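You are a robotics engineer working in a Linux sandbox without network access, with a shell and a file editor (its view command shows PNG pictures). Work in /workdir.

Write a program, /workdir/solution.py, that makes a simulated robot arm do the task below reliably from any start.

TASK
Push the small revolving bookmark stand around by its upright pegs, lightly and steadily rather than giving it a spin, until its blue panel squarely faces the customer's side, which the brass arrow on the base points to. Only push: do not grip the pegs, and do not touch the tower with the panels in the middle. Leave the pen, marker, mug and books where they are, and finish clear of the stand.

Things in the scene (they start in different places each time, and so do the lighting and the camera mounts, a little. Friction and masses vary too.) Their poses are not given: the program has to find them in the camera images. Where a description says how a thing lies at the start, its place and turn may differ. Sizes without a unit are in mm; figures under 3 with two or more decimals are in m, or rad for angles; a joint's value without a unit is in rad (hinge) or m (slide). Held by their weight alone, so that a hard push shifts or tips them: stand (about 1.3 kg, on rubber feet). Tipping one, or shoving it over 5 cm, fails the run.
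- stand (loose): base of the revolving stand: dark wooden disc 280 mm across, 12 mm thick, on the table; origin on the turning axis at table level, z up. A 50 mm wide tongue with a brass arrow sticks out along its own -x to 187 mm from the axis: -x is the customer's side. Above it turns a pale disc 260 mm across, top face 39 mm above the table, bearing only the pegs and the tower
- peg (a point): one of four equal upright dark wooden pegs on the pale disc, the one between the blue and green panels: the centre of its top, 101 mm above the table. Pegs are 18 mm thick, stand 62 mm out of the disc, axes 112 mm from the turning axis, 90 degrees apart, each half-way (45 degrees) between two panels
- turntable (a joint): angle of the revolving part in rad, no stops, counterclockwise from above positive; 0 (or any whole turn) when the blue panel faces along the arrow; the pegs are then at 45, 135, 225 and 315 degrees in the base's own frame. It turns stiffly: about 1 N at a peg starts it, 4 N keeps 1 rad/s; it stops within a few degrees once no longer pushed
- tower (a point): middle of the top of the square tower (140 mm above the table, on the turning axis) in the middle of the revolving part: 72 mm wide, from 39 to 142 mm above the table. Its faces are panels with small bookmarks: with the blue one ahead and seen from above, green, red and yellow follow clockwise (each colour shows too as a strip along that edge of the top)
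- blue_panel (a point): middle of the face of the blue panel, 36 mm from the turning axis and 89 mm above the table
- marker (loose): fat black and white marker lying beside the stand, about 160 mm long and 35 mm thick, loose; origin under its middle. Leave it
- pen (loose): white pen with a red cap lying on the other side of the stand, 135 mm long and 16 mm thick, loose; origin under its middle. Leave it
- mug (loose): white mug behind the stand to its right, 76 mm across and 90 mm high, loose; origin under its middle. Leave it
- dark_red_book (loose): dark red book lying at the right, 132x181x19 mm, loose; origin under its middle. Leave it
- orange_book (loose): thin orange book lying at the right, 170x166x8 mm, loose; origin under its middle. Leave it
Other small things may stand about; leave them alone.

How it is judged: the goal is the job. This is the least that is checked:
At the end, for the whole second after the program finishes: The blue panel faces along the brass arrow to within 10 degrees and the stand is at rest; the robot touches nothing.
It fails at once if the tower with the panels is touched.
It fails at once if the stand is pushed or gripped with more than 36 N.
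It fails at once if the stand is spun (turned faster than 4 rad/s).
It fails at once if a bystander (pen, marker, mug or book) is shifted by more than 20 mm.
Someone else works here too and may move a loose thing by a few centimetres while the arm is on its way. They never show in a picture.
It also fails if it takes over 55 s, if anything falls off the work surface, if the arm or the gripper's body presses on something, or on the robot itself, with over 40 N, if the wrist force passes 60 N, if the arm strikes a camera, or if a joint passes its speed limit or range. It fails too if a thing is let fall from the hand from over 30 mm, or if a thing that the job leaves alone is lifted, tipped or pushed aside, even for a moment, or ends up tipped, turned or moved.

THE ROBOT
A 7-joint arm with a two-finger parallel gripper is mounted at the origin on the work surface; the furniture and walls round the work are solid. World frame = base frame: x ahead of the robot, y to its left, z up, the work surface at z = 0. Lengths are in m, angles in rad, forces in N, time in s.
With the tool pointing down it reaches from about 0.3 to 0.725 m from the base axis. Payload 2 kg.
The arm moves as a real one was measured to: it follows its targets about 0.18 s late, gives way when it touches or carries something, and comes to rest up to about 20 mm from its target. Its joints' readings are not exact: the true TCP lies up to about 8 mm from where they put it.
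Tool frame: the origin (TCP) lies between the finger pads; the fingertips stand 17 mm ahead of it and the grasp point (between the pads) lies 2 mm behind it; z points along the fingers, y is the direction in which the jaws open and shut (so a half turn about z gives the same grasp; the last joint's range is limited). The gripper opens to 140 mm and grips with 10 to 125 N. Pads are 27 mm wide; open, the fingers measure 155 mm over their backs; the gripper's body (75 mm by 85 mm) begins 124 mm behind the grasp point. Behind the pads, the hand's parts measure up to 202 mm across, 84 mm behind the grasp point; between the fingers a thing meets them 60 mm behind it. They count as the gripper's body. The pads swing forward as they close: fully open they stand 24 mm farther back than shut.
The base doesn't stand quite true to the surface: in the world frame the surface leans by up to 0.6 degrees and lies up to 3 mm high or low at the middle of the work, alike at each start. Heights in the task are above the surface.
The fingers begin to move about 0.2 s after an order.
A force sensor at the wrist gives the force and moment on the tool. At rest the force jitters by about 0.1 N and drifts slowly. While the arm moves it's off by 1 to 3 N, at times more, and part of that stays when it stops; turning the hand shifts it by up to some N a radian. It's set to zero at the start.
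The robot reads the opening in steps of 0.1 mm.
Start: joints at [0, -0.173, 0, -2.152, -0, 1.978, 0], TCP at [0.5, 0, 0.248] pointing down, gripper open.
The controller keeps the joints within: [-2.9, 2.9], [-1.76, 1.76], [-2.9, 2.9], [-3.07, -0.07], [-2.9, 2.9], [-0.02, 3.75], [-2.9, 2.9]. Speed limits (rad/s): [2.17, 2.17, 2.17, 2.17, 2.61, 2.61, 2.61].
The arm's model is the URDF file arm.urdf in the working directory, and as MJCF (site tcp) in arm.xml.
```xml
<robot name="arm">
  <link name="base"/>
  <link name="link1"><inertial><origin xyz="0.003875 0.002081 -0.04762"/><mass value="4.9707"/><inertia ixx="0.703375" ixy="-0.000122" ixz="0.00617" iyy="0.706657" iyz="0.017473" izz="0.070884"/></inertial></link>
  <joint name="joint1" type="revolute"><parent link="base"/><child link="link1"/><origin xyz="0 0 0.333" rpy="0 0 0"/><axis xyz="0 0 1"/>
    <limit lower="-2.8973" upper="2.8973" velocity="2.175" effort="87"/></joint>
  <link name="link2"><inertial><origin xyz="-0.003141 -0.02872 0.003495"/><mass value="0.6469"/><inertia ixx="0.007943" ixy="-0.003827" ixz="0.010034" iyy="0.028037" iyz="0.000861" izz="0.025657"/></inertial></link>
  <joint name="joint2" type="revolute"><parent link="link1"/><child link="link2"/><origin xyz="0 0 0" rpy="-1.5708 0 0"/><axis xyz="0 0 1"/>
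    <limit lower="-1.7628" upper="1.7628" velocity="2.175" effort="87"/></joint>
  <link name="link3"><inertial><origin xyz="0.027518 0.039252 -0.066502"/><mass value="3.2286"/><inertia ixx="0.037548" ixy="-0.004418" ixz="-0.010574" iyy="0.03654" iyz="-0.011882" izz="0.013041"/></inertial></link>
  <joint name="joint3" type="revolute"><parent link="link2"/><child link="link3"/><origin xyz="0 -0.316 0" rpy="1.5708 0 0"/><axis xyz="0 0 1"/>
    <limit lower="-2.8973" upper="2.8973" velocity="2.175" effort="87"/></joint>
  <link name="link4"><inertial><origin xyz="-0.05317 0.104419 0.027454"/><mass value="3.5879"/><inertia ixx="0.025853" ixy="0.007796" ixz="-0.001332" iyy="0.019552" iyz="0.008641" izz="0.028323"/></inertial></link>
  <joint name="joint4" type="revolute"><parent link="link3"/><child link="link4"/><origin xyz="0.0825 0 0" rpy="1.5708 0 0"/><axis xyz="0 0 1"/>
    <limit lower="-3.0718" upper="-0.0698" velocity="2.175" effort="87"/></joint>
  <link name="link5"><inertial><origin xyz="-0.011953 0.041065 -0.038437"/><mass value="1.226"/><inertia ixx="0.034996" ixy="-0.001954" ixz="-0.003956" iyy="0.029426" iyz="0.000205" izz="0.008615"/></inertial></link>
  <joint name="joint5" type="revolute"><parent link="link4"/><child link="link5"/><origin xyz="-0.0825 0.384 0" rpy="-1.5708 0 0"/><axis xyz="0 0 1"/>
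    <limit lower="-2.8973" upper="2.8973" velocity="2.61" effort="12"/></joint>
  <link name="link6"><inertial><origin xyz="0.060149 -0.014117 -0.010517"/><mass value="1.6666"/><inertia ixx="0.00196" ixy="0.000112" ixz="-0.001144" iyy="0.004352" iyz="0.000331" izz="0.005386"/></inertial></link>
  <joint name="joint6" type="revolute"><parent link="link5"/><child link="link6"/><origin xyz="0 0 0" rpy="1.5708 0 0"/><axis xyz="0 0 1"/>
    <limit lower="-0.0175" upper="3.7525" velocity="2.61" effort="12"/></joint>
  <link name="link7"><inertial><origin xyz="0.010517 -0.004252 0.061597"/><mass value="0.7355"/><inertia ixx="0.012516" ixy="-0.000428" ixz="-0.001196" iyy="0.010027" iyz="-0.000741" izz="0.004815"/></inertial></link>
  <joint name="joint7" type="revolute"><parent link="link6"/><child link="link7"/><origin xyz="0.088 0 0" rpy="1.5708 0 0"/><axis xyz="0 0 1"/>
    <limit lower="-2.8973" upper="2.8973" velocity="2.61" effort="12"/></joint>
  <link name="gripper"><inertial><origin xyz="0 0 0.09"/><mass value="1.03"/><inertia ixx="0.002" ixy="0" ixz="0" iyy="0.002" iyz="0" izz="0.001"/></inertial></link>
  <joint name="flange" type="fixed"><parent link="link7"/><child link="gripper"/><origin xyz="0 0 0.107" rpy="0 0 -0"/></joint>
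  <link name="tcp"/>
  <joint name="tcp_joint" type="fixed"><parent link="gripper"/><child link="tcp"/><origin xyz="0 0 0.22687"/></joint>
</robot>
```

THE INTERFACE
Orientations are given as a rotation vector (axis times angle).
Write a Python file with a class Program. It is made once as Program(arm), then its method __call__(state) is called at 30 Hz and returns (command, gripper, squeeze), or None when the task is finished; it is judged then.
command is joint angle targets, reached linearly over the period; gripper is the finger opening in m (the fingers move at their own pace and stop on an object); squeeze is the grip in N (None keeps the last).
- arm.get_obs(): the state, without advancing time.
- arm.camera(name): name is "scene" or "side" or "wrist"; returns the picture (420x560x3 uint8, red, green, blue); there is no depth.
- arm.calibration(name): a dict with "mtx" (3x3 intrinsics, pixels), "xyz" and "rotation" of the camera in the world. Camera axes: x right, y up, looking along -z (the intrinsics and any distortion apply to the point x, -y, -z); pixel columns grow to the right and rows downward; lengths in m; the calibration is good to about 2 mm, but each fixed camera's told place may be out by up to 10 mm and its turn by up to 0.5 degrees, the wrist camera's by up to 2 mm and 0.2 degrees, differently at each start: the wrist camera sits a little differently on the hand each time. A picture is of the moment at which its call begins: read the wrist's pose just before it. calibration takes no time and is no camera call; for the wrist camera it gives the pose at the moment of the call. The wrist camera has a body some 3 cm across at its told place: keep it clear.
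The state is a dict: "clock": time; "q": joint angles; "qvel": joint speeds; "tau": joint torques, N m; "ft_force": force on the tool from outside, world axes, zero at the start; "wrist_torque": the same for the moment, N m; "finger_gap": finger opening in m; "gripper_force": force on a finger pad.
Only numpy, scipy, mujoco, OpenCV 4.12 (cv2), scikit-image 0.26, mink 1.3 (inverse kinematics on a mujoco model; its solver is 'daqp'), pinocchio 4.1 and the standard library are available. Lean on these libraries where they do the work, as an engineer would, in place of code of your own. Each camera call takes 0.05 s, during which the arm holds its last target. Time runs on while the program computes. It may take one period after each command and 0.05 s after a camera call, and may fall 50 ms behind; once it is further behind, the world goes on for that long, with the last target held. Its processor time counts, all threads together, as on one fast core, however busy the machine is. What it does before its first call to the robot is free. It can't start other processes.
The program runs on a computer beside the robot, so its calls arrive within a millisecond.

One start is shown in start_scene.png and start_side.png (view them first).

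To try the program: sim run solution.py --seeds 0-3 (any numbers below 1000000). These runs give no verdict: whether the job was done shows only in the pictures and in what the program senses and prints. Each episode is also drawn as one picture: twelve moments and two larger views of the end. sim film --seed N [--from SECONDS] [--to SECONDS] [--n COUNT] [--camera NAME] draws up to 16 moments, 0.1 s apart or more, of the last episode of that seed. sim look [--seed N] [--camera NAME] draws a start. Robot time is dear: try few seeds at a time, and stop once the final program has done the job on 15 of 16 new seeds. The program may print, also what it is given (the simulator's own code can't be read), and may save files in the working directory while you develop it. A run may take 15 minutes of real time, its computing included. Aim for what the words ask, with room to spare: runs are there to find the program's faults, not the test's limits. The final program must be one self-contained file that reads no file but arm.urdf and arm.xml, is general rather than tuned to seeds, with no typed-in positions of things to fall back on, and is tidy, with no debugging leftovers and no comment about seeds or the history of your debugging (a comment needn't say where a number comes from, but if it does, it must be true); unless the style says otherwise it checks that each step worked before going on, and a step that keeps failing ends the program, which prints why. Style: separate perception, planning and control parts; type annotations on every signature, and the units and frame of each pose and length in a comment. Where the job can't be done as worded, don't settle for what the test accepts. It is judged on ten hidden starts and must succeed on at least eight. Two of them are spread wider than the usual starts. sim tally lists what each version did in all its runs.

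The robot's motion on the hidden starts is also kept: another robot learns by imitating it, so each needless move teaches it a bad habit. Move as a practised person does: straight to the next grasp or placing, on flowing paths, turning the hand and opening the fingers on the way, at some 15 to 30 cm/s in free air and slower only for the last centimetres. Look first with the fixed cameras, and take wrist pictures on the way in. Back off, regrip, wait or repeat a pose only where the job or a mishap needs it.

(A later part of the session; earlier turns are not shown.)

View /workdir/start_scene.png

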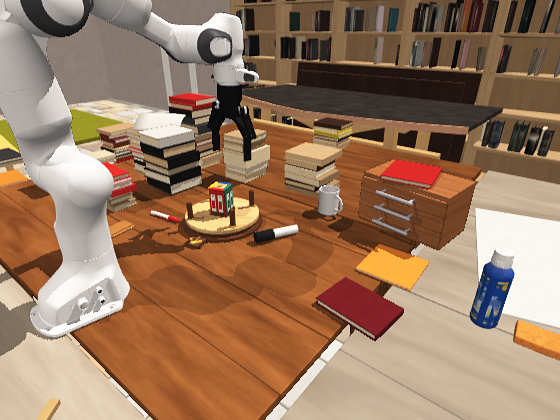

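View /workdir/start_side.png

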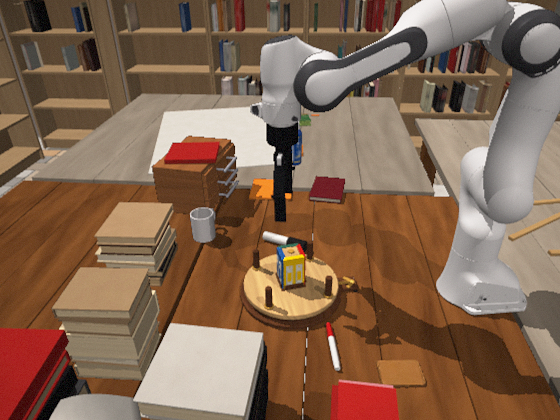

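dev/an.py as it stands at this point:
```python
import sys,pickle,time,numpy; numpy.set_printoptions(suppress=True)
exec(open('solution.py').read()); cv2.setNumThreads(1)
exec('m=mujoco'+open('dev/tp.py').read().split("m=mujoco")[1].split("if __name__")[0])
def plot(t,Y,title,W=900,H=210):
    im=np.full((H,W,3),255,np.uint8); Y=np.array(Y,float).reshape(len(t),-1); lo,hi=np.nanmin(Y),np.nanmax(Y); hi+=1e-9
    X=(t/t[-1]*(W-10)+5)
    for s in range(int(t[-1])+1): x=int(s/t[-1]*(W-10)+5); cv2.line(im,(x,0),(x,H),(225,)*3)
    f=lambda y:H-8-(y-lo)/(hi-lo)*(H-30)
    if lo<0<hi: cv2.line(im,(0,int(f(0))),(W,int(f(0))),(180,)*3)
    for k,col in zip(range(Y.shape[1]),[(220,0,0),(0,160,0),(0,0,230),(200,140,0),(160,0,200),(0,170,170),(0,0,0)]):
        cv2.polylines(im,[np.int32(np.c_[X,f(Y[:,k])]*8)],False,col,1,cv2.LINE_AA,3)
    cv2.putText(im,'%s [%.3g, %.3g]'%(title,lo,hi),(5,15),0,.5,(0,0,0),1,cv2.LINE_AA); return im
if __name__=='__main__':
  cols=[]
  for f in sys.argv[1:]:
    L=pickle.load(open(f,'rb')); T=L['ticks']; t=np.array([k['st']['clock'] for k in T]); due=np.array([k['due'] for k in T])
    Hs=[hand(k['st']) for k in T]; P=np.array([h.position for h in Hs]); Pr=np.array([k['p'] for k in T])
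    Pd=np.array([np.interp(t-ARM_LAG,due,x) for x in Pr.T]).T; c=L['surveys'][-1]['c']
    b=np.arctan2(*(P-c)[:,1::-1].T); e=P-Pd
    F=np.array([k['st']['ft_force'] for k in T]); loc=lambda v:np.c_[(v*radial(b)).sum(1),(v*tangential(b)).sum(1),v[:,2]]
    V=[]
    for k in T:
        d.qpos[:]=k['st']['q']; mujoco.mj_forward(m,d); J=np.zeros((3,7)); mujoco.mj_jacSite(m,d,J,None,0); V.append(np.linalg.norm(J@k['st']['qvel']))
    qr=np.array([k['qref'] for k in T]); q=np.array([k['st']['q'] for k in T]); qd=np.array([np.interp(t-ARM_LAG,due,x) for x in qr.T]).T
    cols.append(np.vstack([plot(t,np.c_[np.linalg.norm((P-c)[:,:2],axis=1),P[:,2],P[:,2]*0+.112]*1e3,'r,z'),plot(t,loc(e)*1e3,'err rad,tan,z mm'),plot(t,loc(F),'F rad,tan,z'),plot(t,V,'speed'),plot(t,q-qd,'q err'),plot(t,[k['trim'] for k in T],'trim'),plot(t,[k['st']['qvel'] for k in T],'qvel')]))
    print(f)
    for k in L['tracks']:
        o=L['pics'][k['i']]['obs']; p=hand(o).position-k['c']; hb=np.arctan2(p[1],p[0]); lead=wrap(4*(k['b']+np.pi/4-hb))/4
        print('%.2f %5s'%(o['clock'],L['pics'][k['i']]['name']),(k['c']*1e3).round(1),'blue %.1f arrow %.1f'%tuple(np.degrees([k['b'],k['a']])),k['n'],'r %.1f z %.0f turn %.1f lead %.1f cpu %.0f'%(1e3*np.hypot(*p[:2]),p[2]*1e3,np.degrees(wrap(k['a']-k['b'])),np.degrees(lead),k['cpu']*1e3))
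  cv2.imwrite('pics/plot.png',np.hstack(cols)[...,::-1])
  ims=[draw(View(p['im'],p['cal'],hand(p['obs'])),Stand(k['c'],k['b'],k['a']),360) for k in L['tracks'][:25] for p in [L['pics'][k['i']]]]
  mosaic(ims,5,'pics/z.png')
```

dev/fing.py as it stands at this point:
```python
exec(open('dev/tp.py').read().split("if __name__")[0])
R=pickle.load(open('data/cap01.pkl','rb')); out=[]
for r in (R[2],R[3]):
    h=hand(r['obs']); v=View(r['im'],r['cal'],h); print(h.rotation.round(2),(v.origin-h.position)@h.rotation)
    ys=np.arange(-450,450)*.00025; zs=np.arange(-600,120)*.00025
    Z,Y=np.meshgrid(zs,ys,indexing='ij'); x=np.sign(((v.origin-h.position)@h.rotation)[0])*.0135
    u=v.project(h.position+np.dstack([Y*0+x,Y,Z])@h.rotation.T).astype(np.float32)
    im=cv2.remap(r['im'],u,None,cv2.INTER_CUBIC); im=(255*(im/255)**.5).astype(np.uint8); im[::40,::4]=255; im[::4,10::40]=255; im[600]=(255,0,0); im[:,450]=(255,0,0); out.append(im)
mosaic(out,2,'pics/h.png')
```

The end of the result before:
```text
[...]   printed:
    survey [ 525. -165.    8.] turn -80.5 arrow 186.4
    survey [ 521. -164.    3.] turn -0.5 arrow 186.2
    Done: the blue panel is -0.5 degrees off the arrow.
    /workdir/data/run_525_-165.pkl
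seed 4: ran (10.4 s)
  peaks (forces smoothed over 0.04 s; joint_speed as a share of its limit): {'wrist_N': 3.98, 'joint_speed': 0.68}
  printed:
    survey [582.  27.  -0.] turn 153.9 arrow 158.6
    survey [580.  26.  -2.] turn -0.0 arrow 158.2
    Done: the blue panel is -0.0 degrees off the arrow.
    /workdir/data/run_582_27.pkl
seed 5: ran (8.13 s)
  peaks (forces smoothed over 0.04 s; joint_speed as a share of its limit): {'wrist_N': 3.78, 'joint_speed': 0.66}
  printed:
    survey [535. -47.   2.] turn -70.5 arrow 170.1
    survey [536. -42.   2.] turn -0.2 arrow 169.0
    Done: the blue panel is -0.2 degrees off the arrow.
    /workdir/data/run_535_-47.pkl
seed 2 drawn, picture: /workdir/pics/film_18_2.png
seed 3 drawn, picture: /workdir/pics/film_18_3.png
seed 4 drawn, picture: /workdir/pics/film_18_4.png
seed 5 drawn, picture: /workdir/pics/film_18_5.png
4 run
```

```bash
cd /workdir; python dev/an.py data/run_525_-165.pkl data/run_469_-151.pkl
```

View /workdir/pics/plot.png

View /workdir/pics/z.png

View /workdir/pics/film_18_2.png

```text
data/run_525_-165.pkl
0.42 wrist [ 525.3 -164.9    8.1] blue 266.9 arrow 186.1 (52, 37, 30) r 167.1 z 234 turn -80.9 lead 32.5 cpu 57
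0.63 wrist [ 524.6 -164.9    8.1] blue 266.9 arrow 186.1 (50, 34, 30) r 154.6 z 231 turn -80.8 lead 29.7 cpu 56
0.85 wrist [ 522.2 -164.1    8.1] blue 266.6 arrow 186.4 (40, 30, 30) r 117.0 z 234 turn -80.2 lead 14.6 cpu 59
1.07 wrist [ 519.  -162.7    8.1] blue 266.1 arrow 186.6 (34, 22, 30) r 99.5 z 219 turn -79.5 lead -16.4 cpu 60
1.28 wrist [ 517.8 -160.4    8.1] blue 266.3 arrow 186.8 (29, 23, 30) r 106.5 z 173 turn -79.6 lead -31.8 cpu 64
1.50 wrist [ 517.9 -158.3    8.1] blue 266.7 arrow 186.8 (24, 20, 30) r 111.7 z 124 turn -79.9 lead -31.7 cpu 44
1.72 wrist [ 518.4 -156.9    8.1] blue 267.3 arrow 186.8 (22, 15, 30) r 112.1 z 97 turn -80.5 lead -27.4 cpu 40
2.03  side [ 512.5 -146.9   11.8] blue 264.6 arrow 184.8 (49, 33, 19) r 103.8 z 92 turn -79.8 lead -20.7 cpu 48
2.35 wrist [ 520.  -157.1    8.1] blue 262.7 arrow 186.3 (25, 0, 30) r 114.7 z 97 turn -76.4 lead -13.1 cpu 60
2.67 scene [ 510.5 -153.1   -2.6] blue 260.2 arrow 185.1 (54, 25, 29) r 104.4 z 107 turn -75.0 lead -7.0 cpu 64
2.98 wrist [ 521.6 -157.     8.1] blue 246.6 arrow 186.1 (23, 0, 30) r 114.2 z 96 turn -60.4 lead -12.0 cpu 32
3.30  side [ 513.  -148.8   11. ] blue 236.4 arrow 184.4 (55, 28, 22) r 103.0 z 93 turn -52.1 lead -6.9 cpu 69
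3.62 wrist [ 523.3 -157.5    8.1] blue 222.6 arrow 186.0 (20, 0, 30) r 113.8 z 96 turn -36.6 lead -12.1 cpu 56
3.93 scene [ 512.3 -151.5   -4.2] blue 212.5 arrow 185.0 (60, 41, 29) r 107.8 z 108 turn -27.5 lead -4.1 cpu 28
4.25 wrist [ 522.6 -159.4    8.1] blue 199.2 arrow 186.2 (23, 0, 0) r 114.2 z 96 turn -13.0 lead -11.4 cpu 58
4.57  side [ 512.8 -148.3   11. ] blue 191.2 arrow 184.4 (53, 18, 22) r 108.1 z 93 turn -6.7 lead -3.4 cpu 28
4.88 wrist [ 522.4 -160.3    8.1] blue 187.7 arrow 186.3 (22, 1, 0) r 114.6 z 95 turn -1.4 lead -8.8 cpu 76
data/run_469_-151.pkl
0.42 wrist [ 468.6 -151.3    5.2] blue 2.8 arrow 158.0 (59, 45, 30) r 154.1 z 237 turn 155.2 lead -31.3 cpu 60
0.63 wrist [ 468.1 -151.4    5.2] blue 2.7 arrow 157.8 (55, 33, 30) r 153.1 z 235 turn 155.1 lead -31.6 cpu 60
0.85 wrist [ 466.7 -151.5    5.2] blue 2.9 arrow 157.6 (51, 34, 30) r 143.5 z 238 turn 154.7 lead -33.6 cpu 56
1.07 wrist [ 465.4 -151.5    5.2] blue 2.7 arrow 157.5 (43, 18, 30) r 129.0 z 239 turn 154.7 lead -40.4 cpu 47
1.28 wrist [ 464.8 -150.4    5.2] blue 2.6 arrow 157.6 (38, 24, 30) r 117.3 z 229 turn 155.0 lead 40.7 cpu 56
1.50 wrist [ 465.  -148.6    5.2] blue 3.4 arrow 157.8 (35, 14, 30) r 110.2 z 189 turn 154.4 lead 34.5 cpu 68
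1.72 wrist [ 465.3 -146.4    5.2] blue 3.6 arrow 157.9 (32, 14, 30) r 110.0 z 138 turn 154.3 lead 30.4 cpu 56
1.93 wrist [ 465.3 -145.1    5.2] blue 3.5 arrow 158.0 (29, 9, 30) r 109.7 z 102 turn 154.5 lead 27.5 cpu 76
2.25 wrist [ 465.  -144.4    5.2] blue 3.5 arrow 158.3 (28, 12, 30) r 108.8 z 94 turn 154.8 lead 18.3 cpu 60
2.57  side [ 468.3 -130.2   -8.8] blue 1.1 arrow 156.5 (53, 31, 24) r 104.0 z 111 turn 155.4 lead 0.6 cpu 48
2.88 wrist [ 464.5 -144.     5.2] blue 8.1 arrow 158.6 (29, 2, 30) r 111.5 z 97 turn 150.5 lead 9.3 cpu 44
3.20 scene [ 450.2 -135.7    1.7] blue 16.7 arrow 156.4 (50, 30, 26) r 94.6 z 100 turn 139.7 lead 8.1 cpu 48
3.52 wrist [ 463.  -143.5    5.2] blue 31.0 arrow 159.1 (28, 6, 30) r 109.8 z 96 turn 128.1 lead 9.1 cpu 30
3.83  side [ 468.2 -128.5   -7.3] blue 41.5 arrow 156.3 (54, 29, 22) r 114.0 z 109 turn 114.8 lead -0.4 cpu 50
4.15 wrist [ 461.3 -143.3    5.2] blue 54.2 arrow 159.7 (28, 6, 30) r 112.2 z 97 turn 105.6 lead 9.1 cpu 60
4.47 scene [ 449.6 -136.4    2.4] blue 64.0 arrow 156.5 (54, 30, 26) r 103.2 z 100 turn 92.5 lead 2.1 cpu 60
4.78 wrist [ 460.  -144.1    5.2] blue 77.2 arrow 160.2 (26, 6, 30) r 111.9 z 97 turn 83.0 lead 9.0 cpu 64
5.10  side [ 468.2 -129.9   -8.3] blue 87.4 arrow 156.4 (60, 41, 25) r 127.4 z 110 turn 69.0 lead 4.3 cpu 60
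5.42 wrist [ 459.6 -145.1    5.2] blue 100.9 arrow 160.5 (19, 6, 22) r 111.8 z 96 turn 59.6 lead 9.0 cpu 64
5.73 scene [ 451.  -134.6    1.1] blue 111.6 arrow 156.5 (52, 22, 26) r 117.2 z 100 turn 44.9 lead 1.8 cpu 52
6.05 wrist [ 456.9 -145.1    5.2] blue 125.4 arrow 157.3 (24, 6, 0) r 112.3 z 95 turn 32.0 lead 8.9 cpu 64
6.37  side [ 468.2 -129.1   -7.7] blue 134.9 arrow 156.5 (57, 35, 24) r 130.5 z 107 turn 21.6 lead 10.8 cpu 60
6.68 wrist [ 456.9 -146.3    5.2] blue 146.6 arrow 158.0 (24, 6, 0) r 112.4 z 94 turn 11.3 lead 8.8 cpu 76
7.00 scene [ 448.9 -137.     3.2] blue 151.5 arrow 156.7 (50, 32, 26) r 123.4 z 96 turn 5.2 lead 3.7 cpu 48
7.32 wrist [ 457.  -146.8    5.2] blue 157.5 arrow 158.4 (24, 6, 0) r 112.4 z 94 turn 0.9 lead 8.9 cpu 64
```

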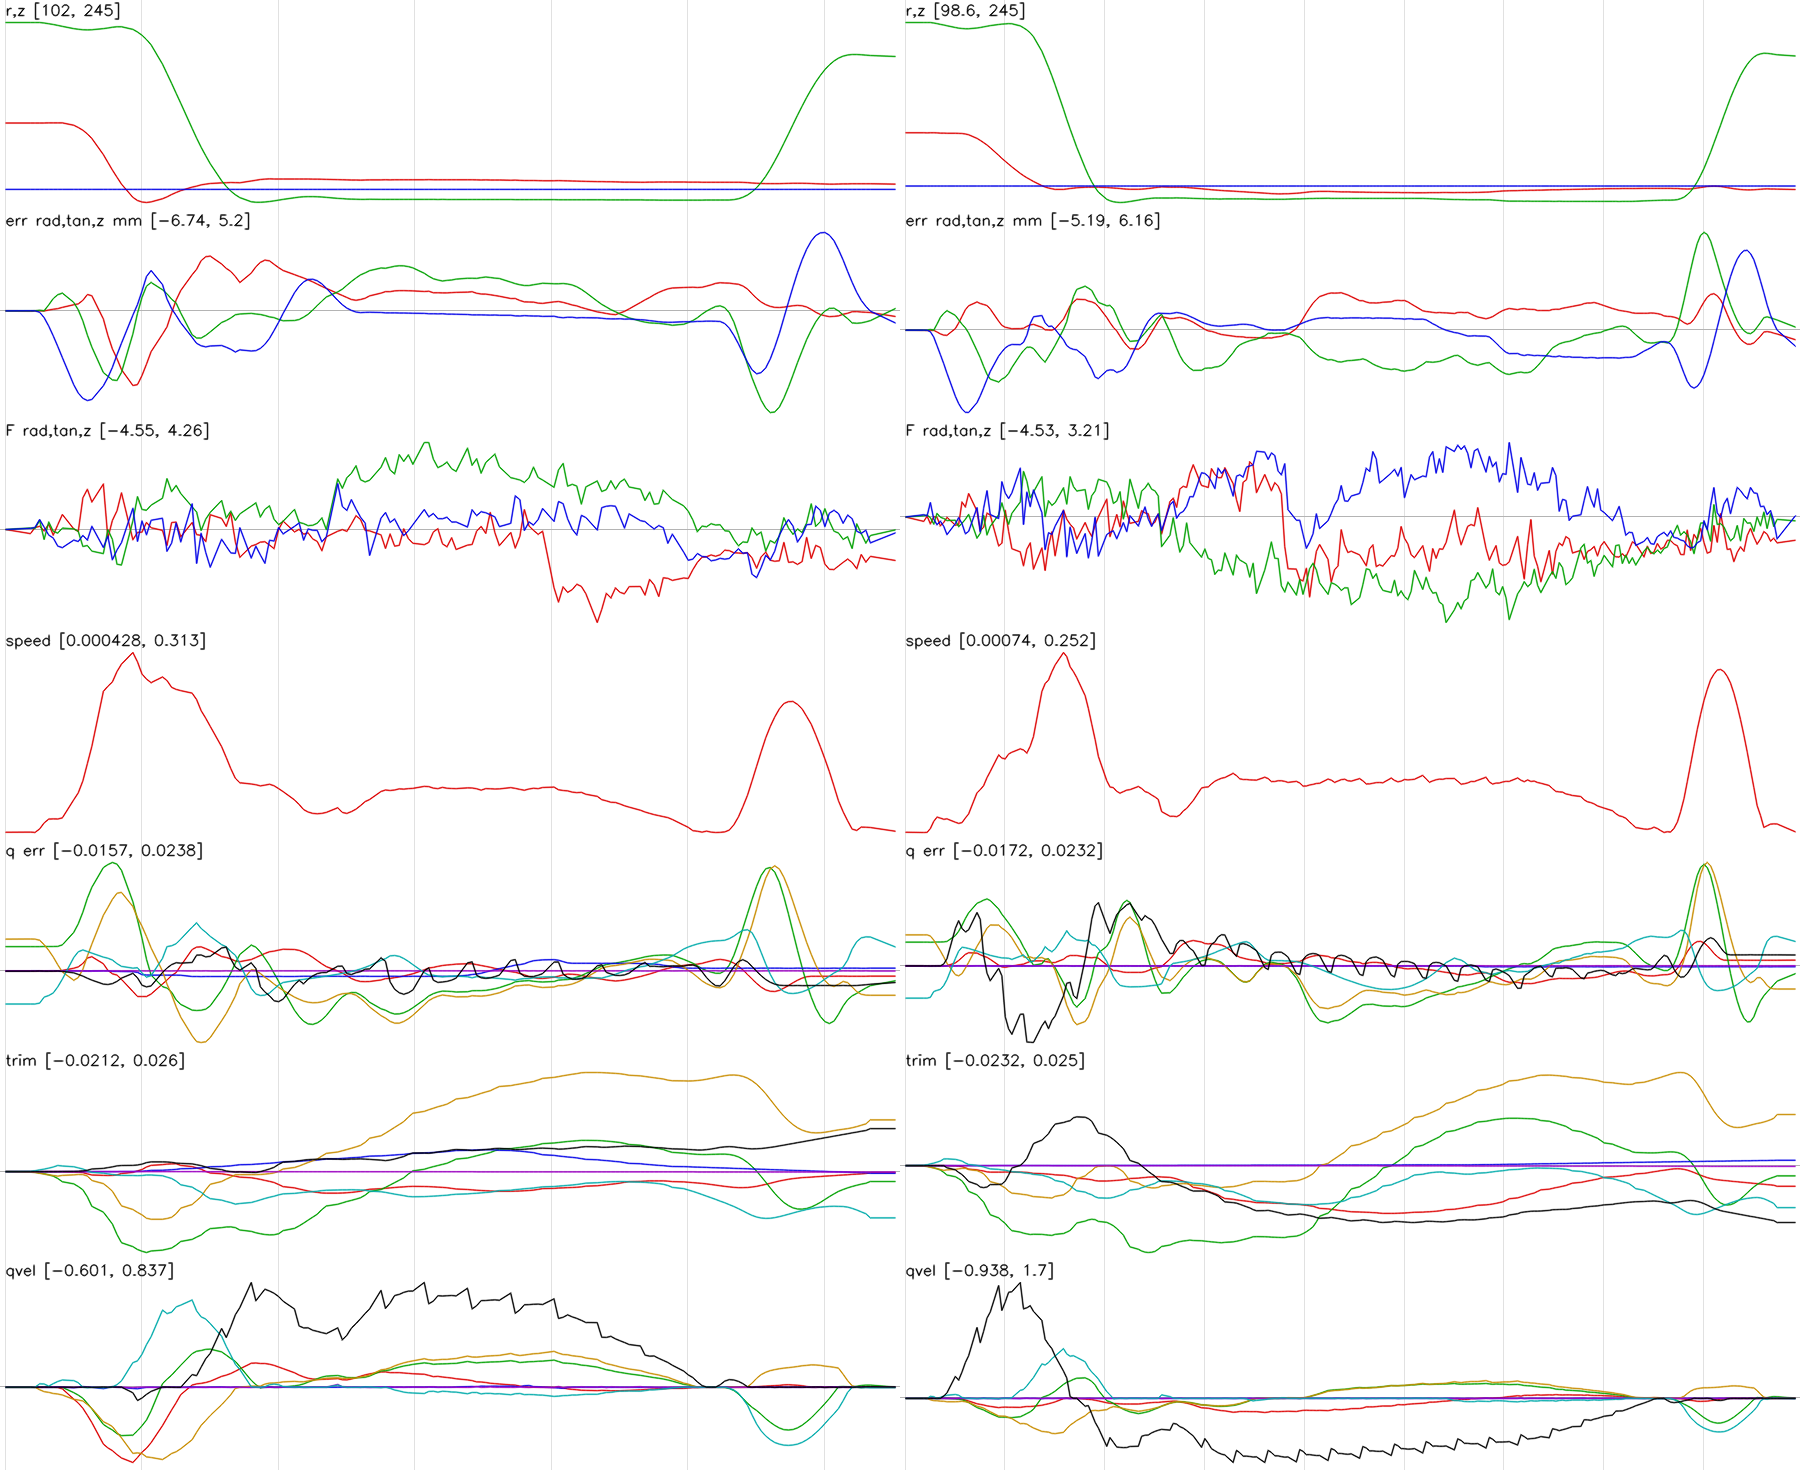

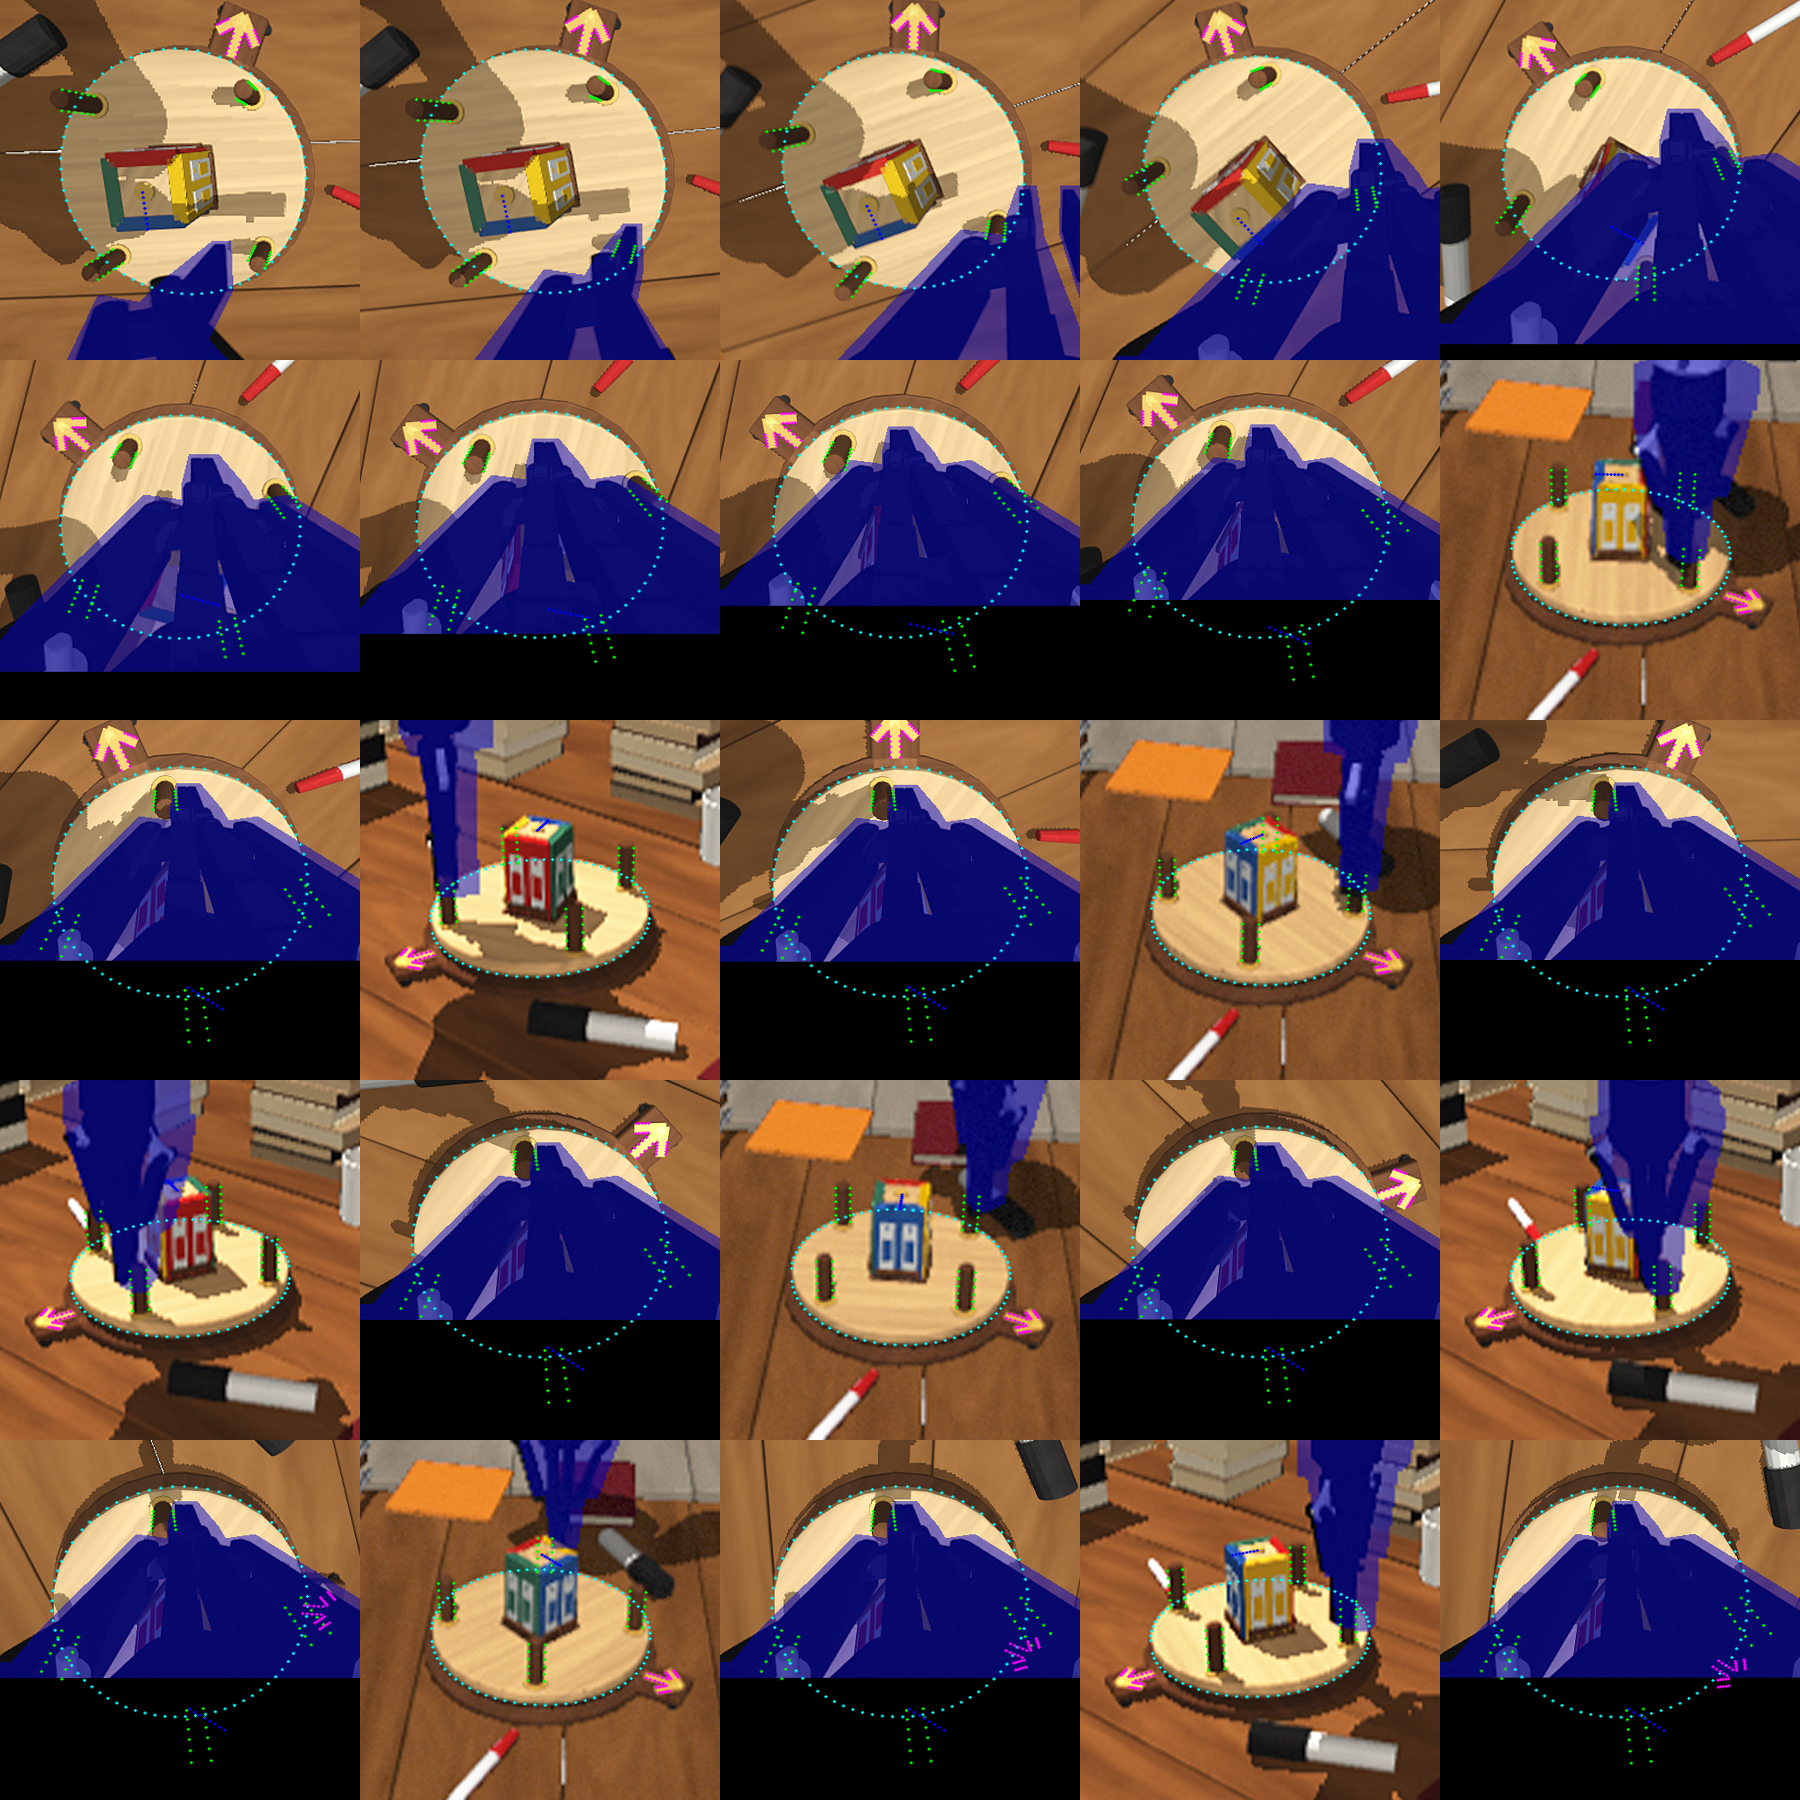

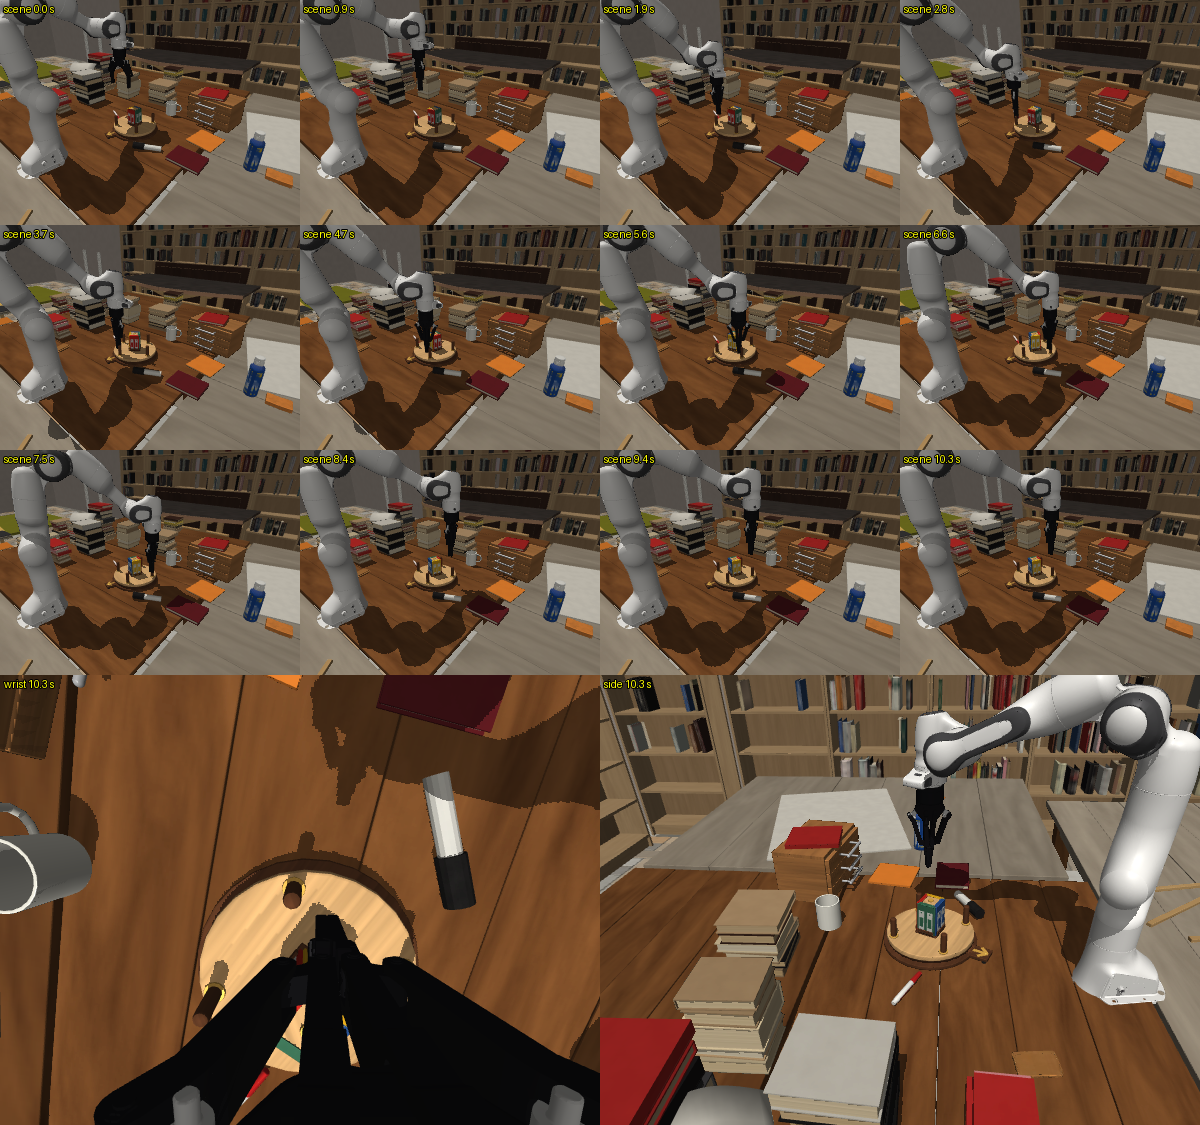

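```bash
cd /workdir; cat > dev/cal3.py <<'E'
exec(open('dev/an.py').read().split("if __name__=='__main__':\n  cols")[0]); import glob
np.set_printoptions(precision=0,suppress=True,linewidth=220)
for f in ['469_-151','525_-165','582_27','535_-47']:
    L=pickle.load(open('data/run_%s.pkl'%f,'rb')); z=[]
    for k in L['tracks']:
        p=L['pics'][k['i']]
        if p['name']!='wrist': continue
        v=View(p['im'],p['cal'],hand(p['obs'])); s=Stand(k['c'],k['b'],k['a'])
        for _ in range(2): r=fit_stand(v,s,.02); s=r.stand
        z.append((hand(p['obs']).position[2]*1e3,s.centre[2]*1e3,r.rim_points))
    print(f); print(np.array(z).T)
R=pickle.load(open('data/cap00.pkl','rb'))
mosaic([cv2.resize(R[0]['im'][70:250,80:380],None,fx=3,fy=3,interpolation=cv2.INTER_CUBIC),cv2.resize(R[1]['im'][180:420,0:400],None,fx=2.25,fy=2.25,interpolation=cv2.INTER_CUBIC)],2,'pics/h.png')
E
python dev/cal3.py
```

View /workdir/pics/h.png

```text
469_-151
[[243. 240. 243. 244. 234. 194. 144. 107.  99. 102. 101. 102. 102. 101. 100.  99. 100.]
 [  5.   5.   6.   6.   4.   3.   3.   3.   3.   4.   4.   4.   2.   0.   0.  -0.  -0.]
 [ 59.  55.  51.  43.  38.  35.  33.  31.  30.  30.  31.  29.  31.  30.  30.  30.  30.]]
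525_-165
[[242. 239. 242. 227. 181. 132. 105. 106. 104. 104. 104. 103.]
 [  9.   8.   9.   7.   3.   4.   5.   5.   5.   4.   2.   2.]
 [ 49.  50.  39.  37.  34.  31.  28.  28.  29.  29.  29.  29.]]
582_27
[[243. 243. 242. 244. 244. 238. 209. 156. 108.  94.  97.  97.  97.  95.  95.  95.  94.  94.]
 [  0.  -1.  -1.  -1.  -0.   1.   1.   0.   1.   1.   1.   1.   1.   0.  -2.  -1.  -1.  -1.]
 [ 55.  45.  39.  42.  41.  37.  36.  32.  29.  28.  30.  31.  31.  29.  29.  30.  30.  30.]]
535_-47
[[243. 240. 243. 243. 221. 174. 123.  97.  99.  98.  98.  98.  97.]
 [  2.   1.   0.  -0.  -0.  -0.   0.   0.   2.   4.   3.   3.   3.]
 [ 59.  50.  45.  43.  39.  34.  30.  28.  30.  28.  29.  29.  30.]]
```

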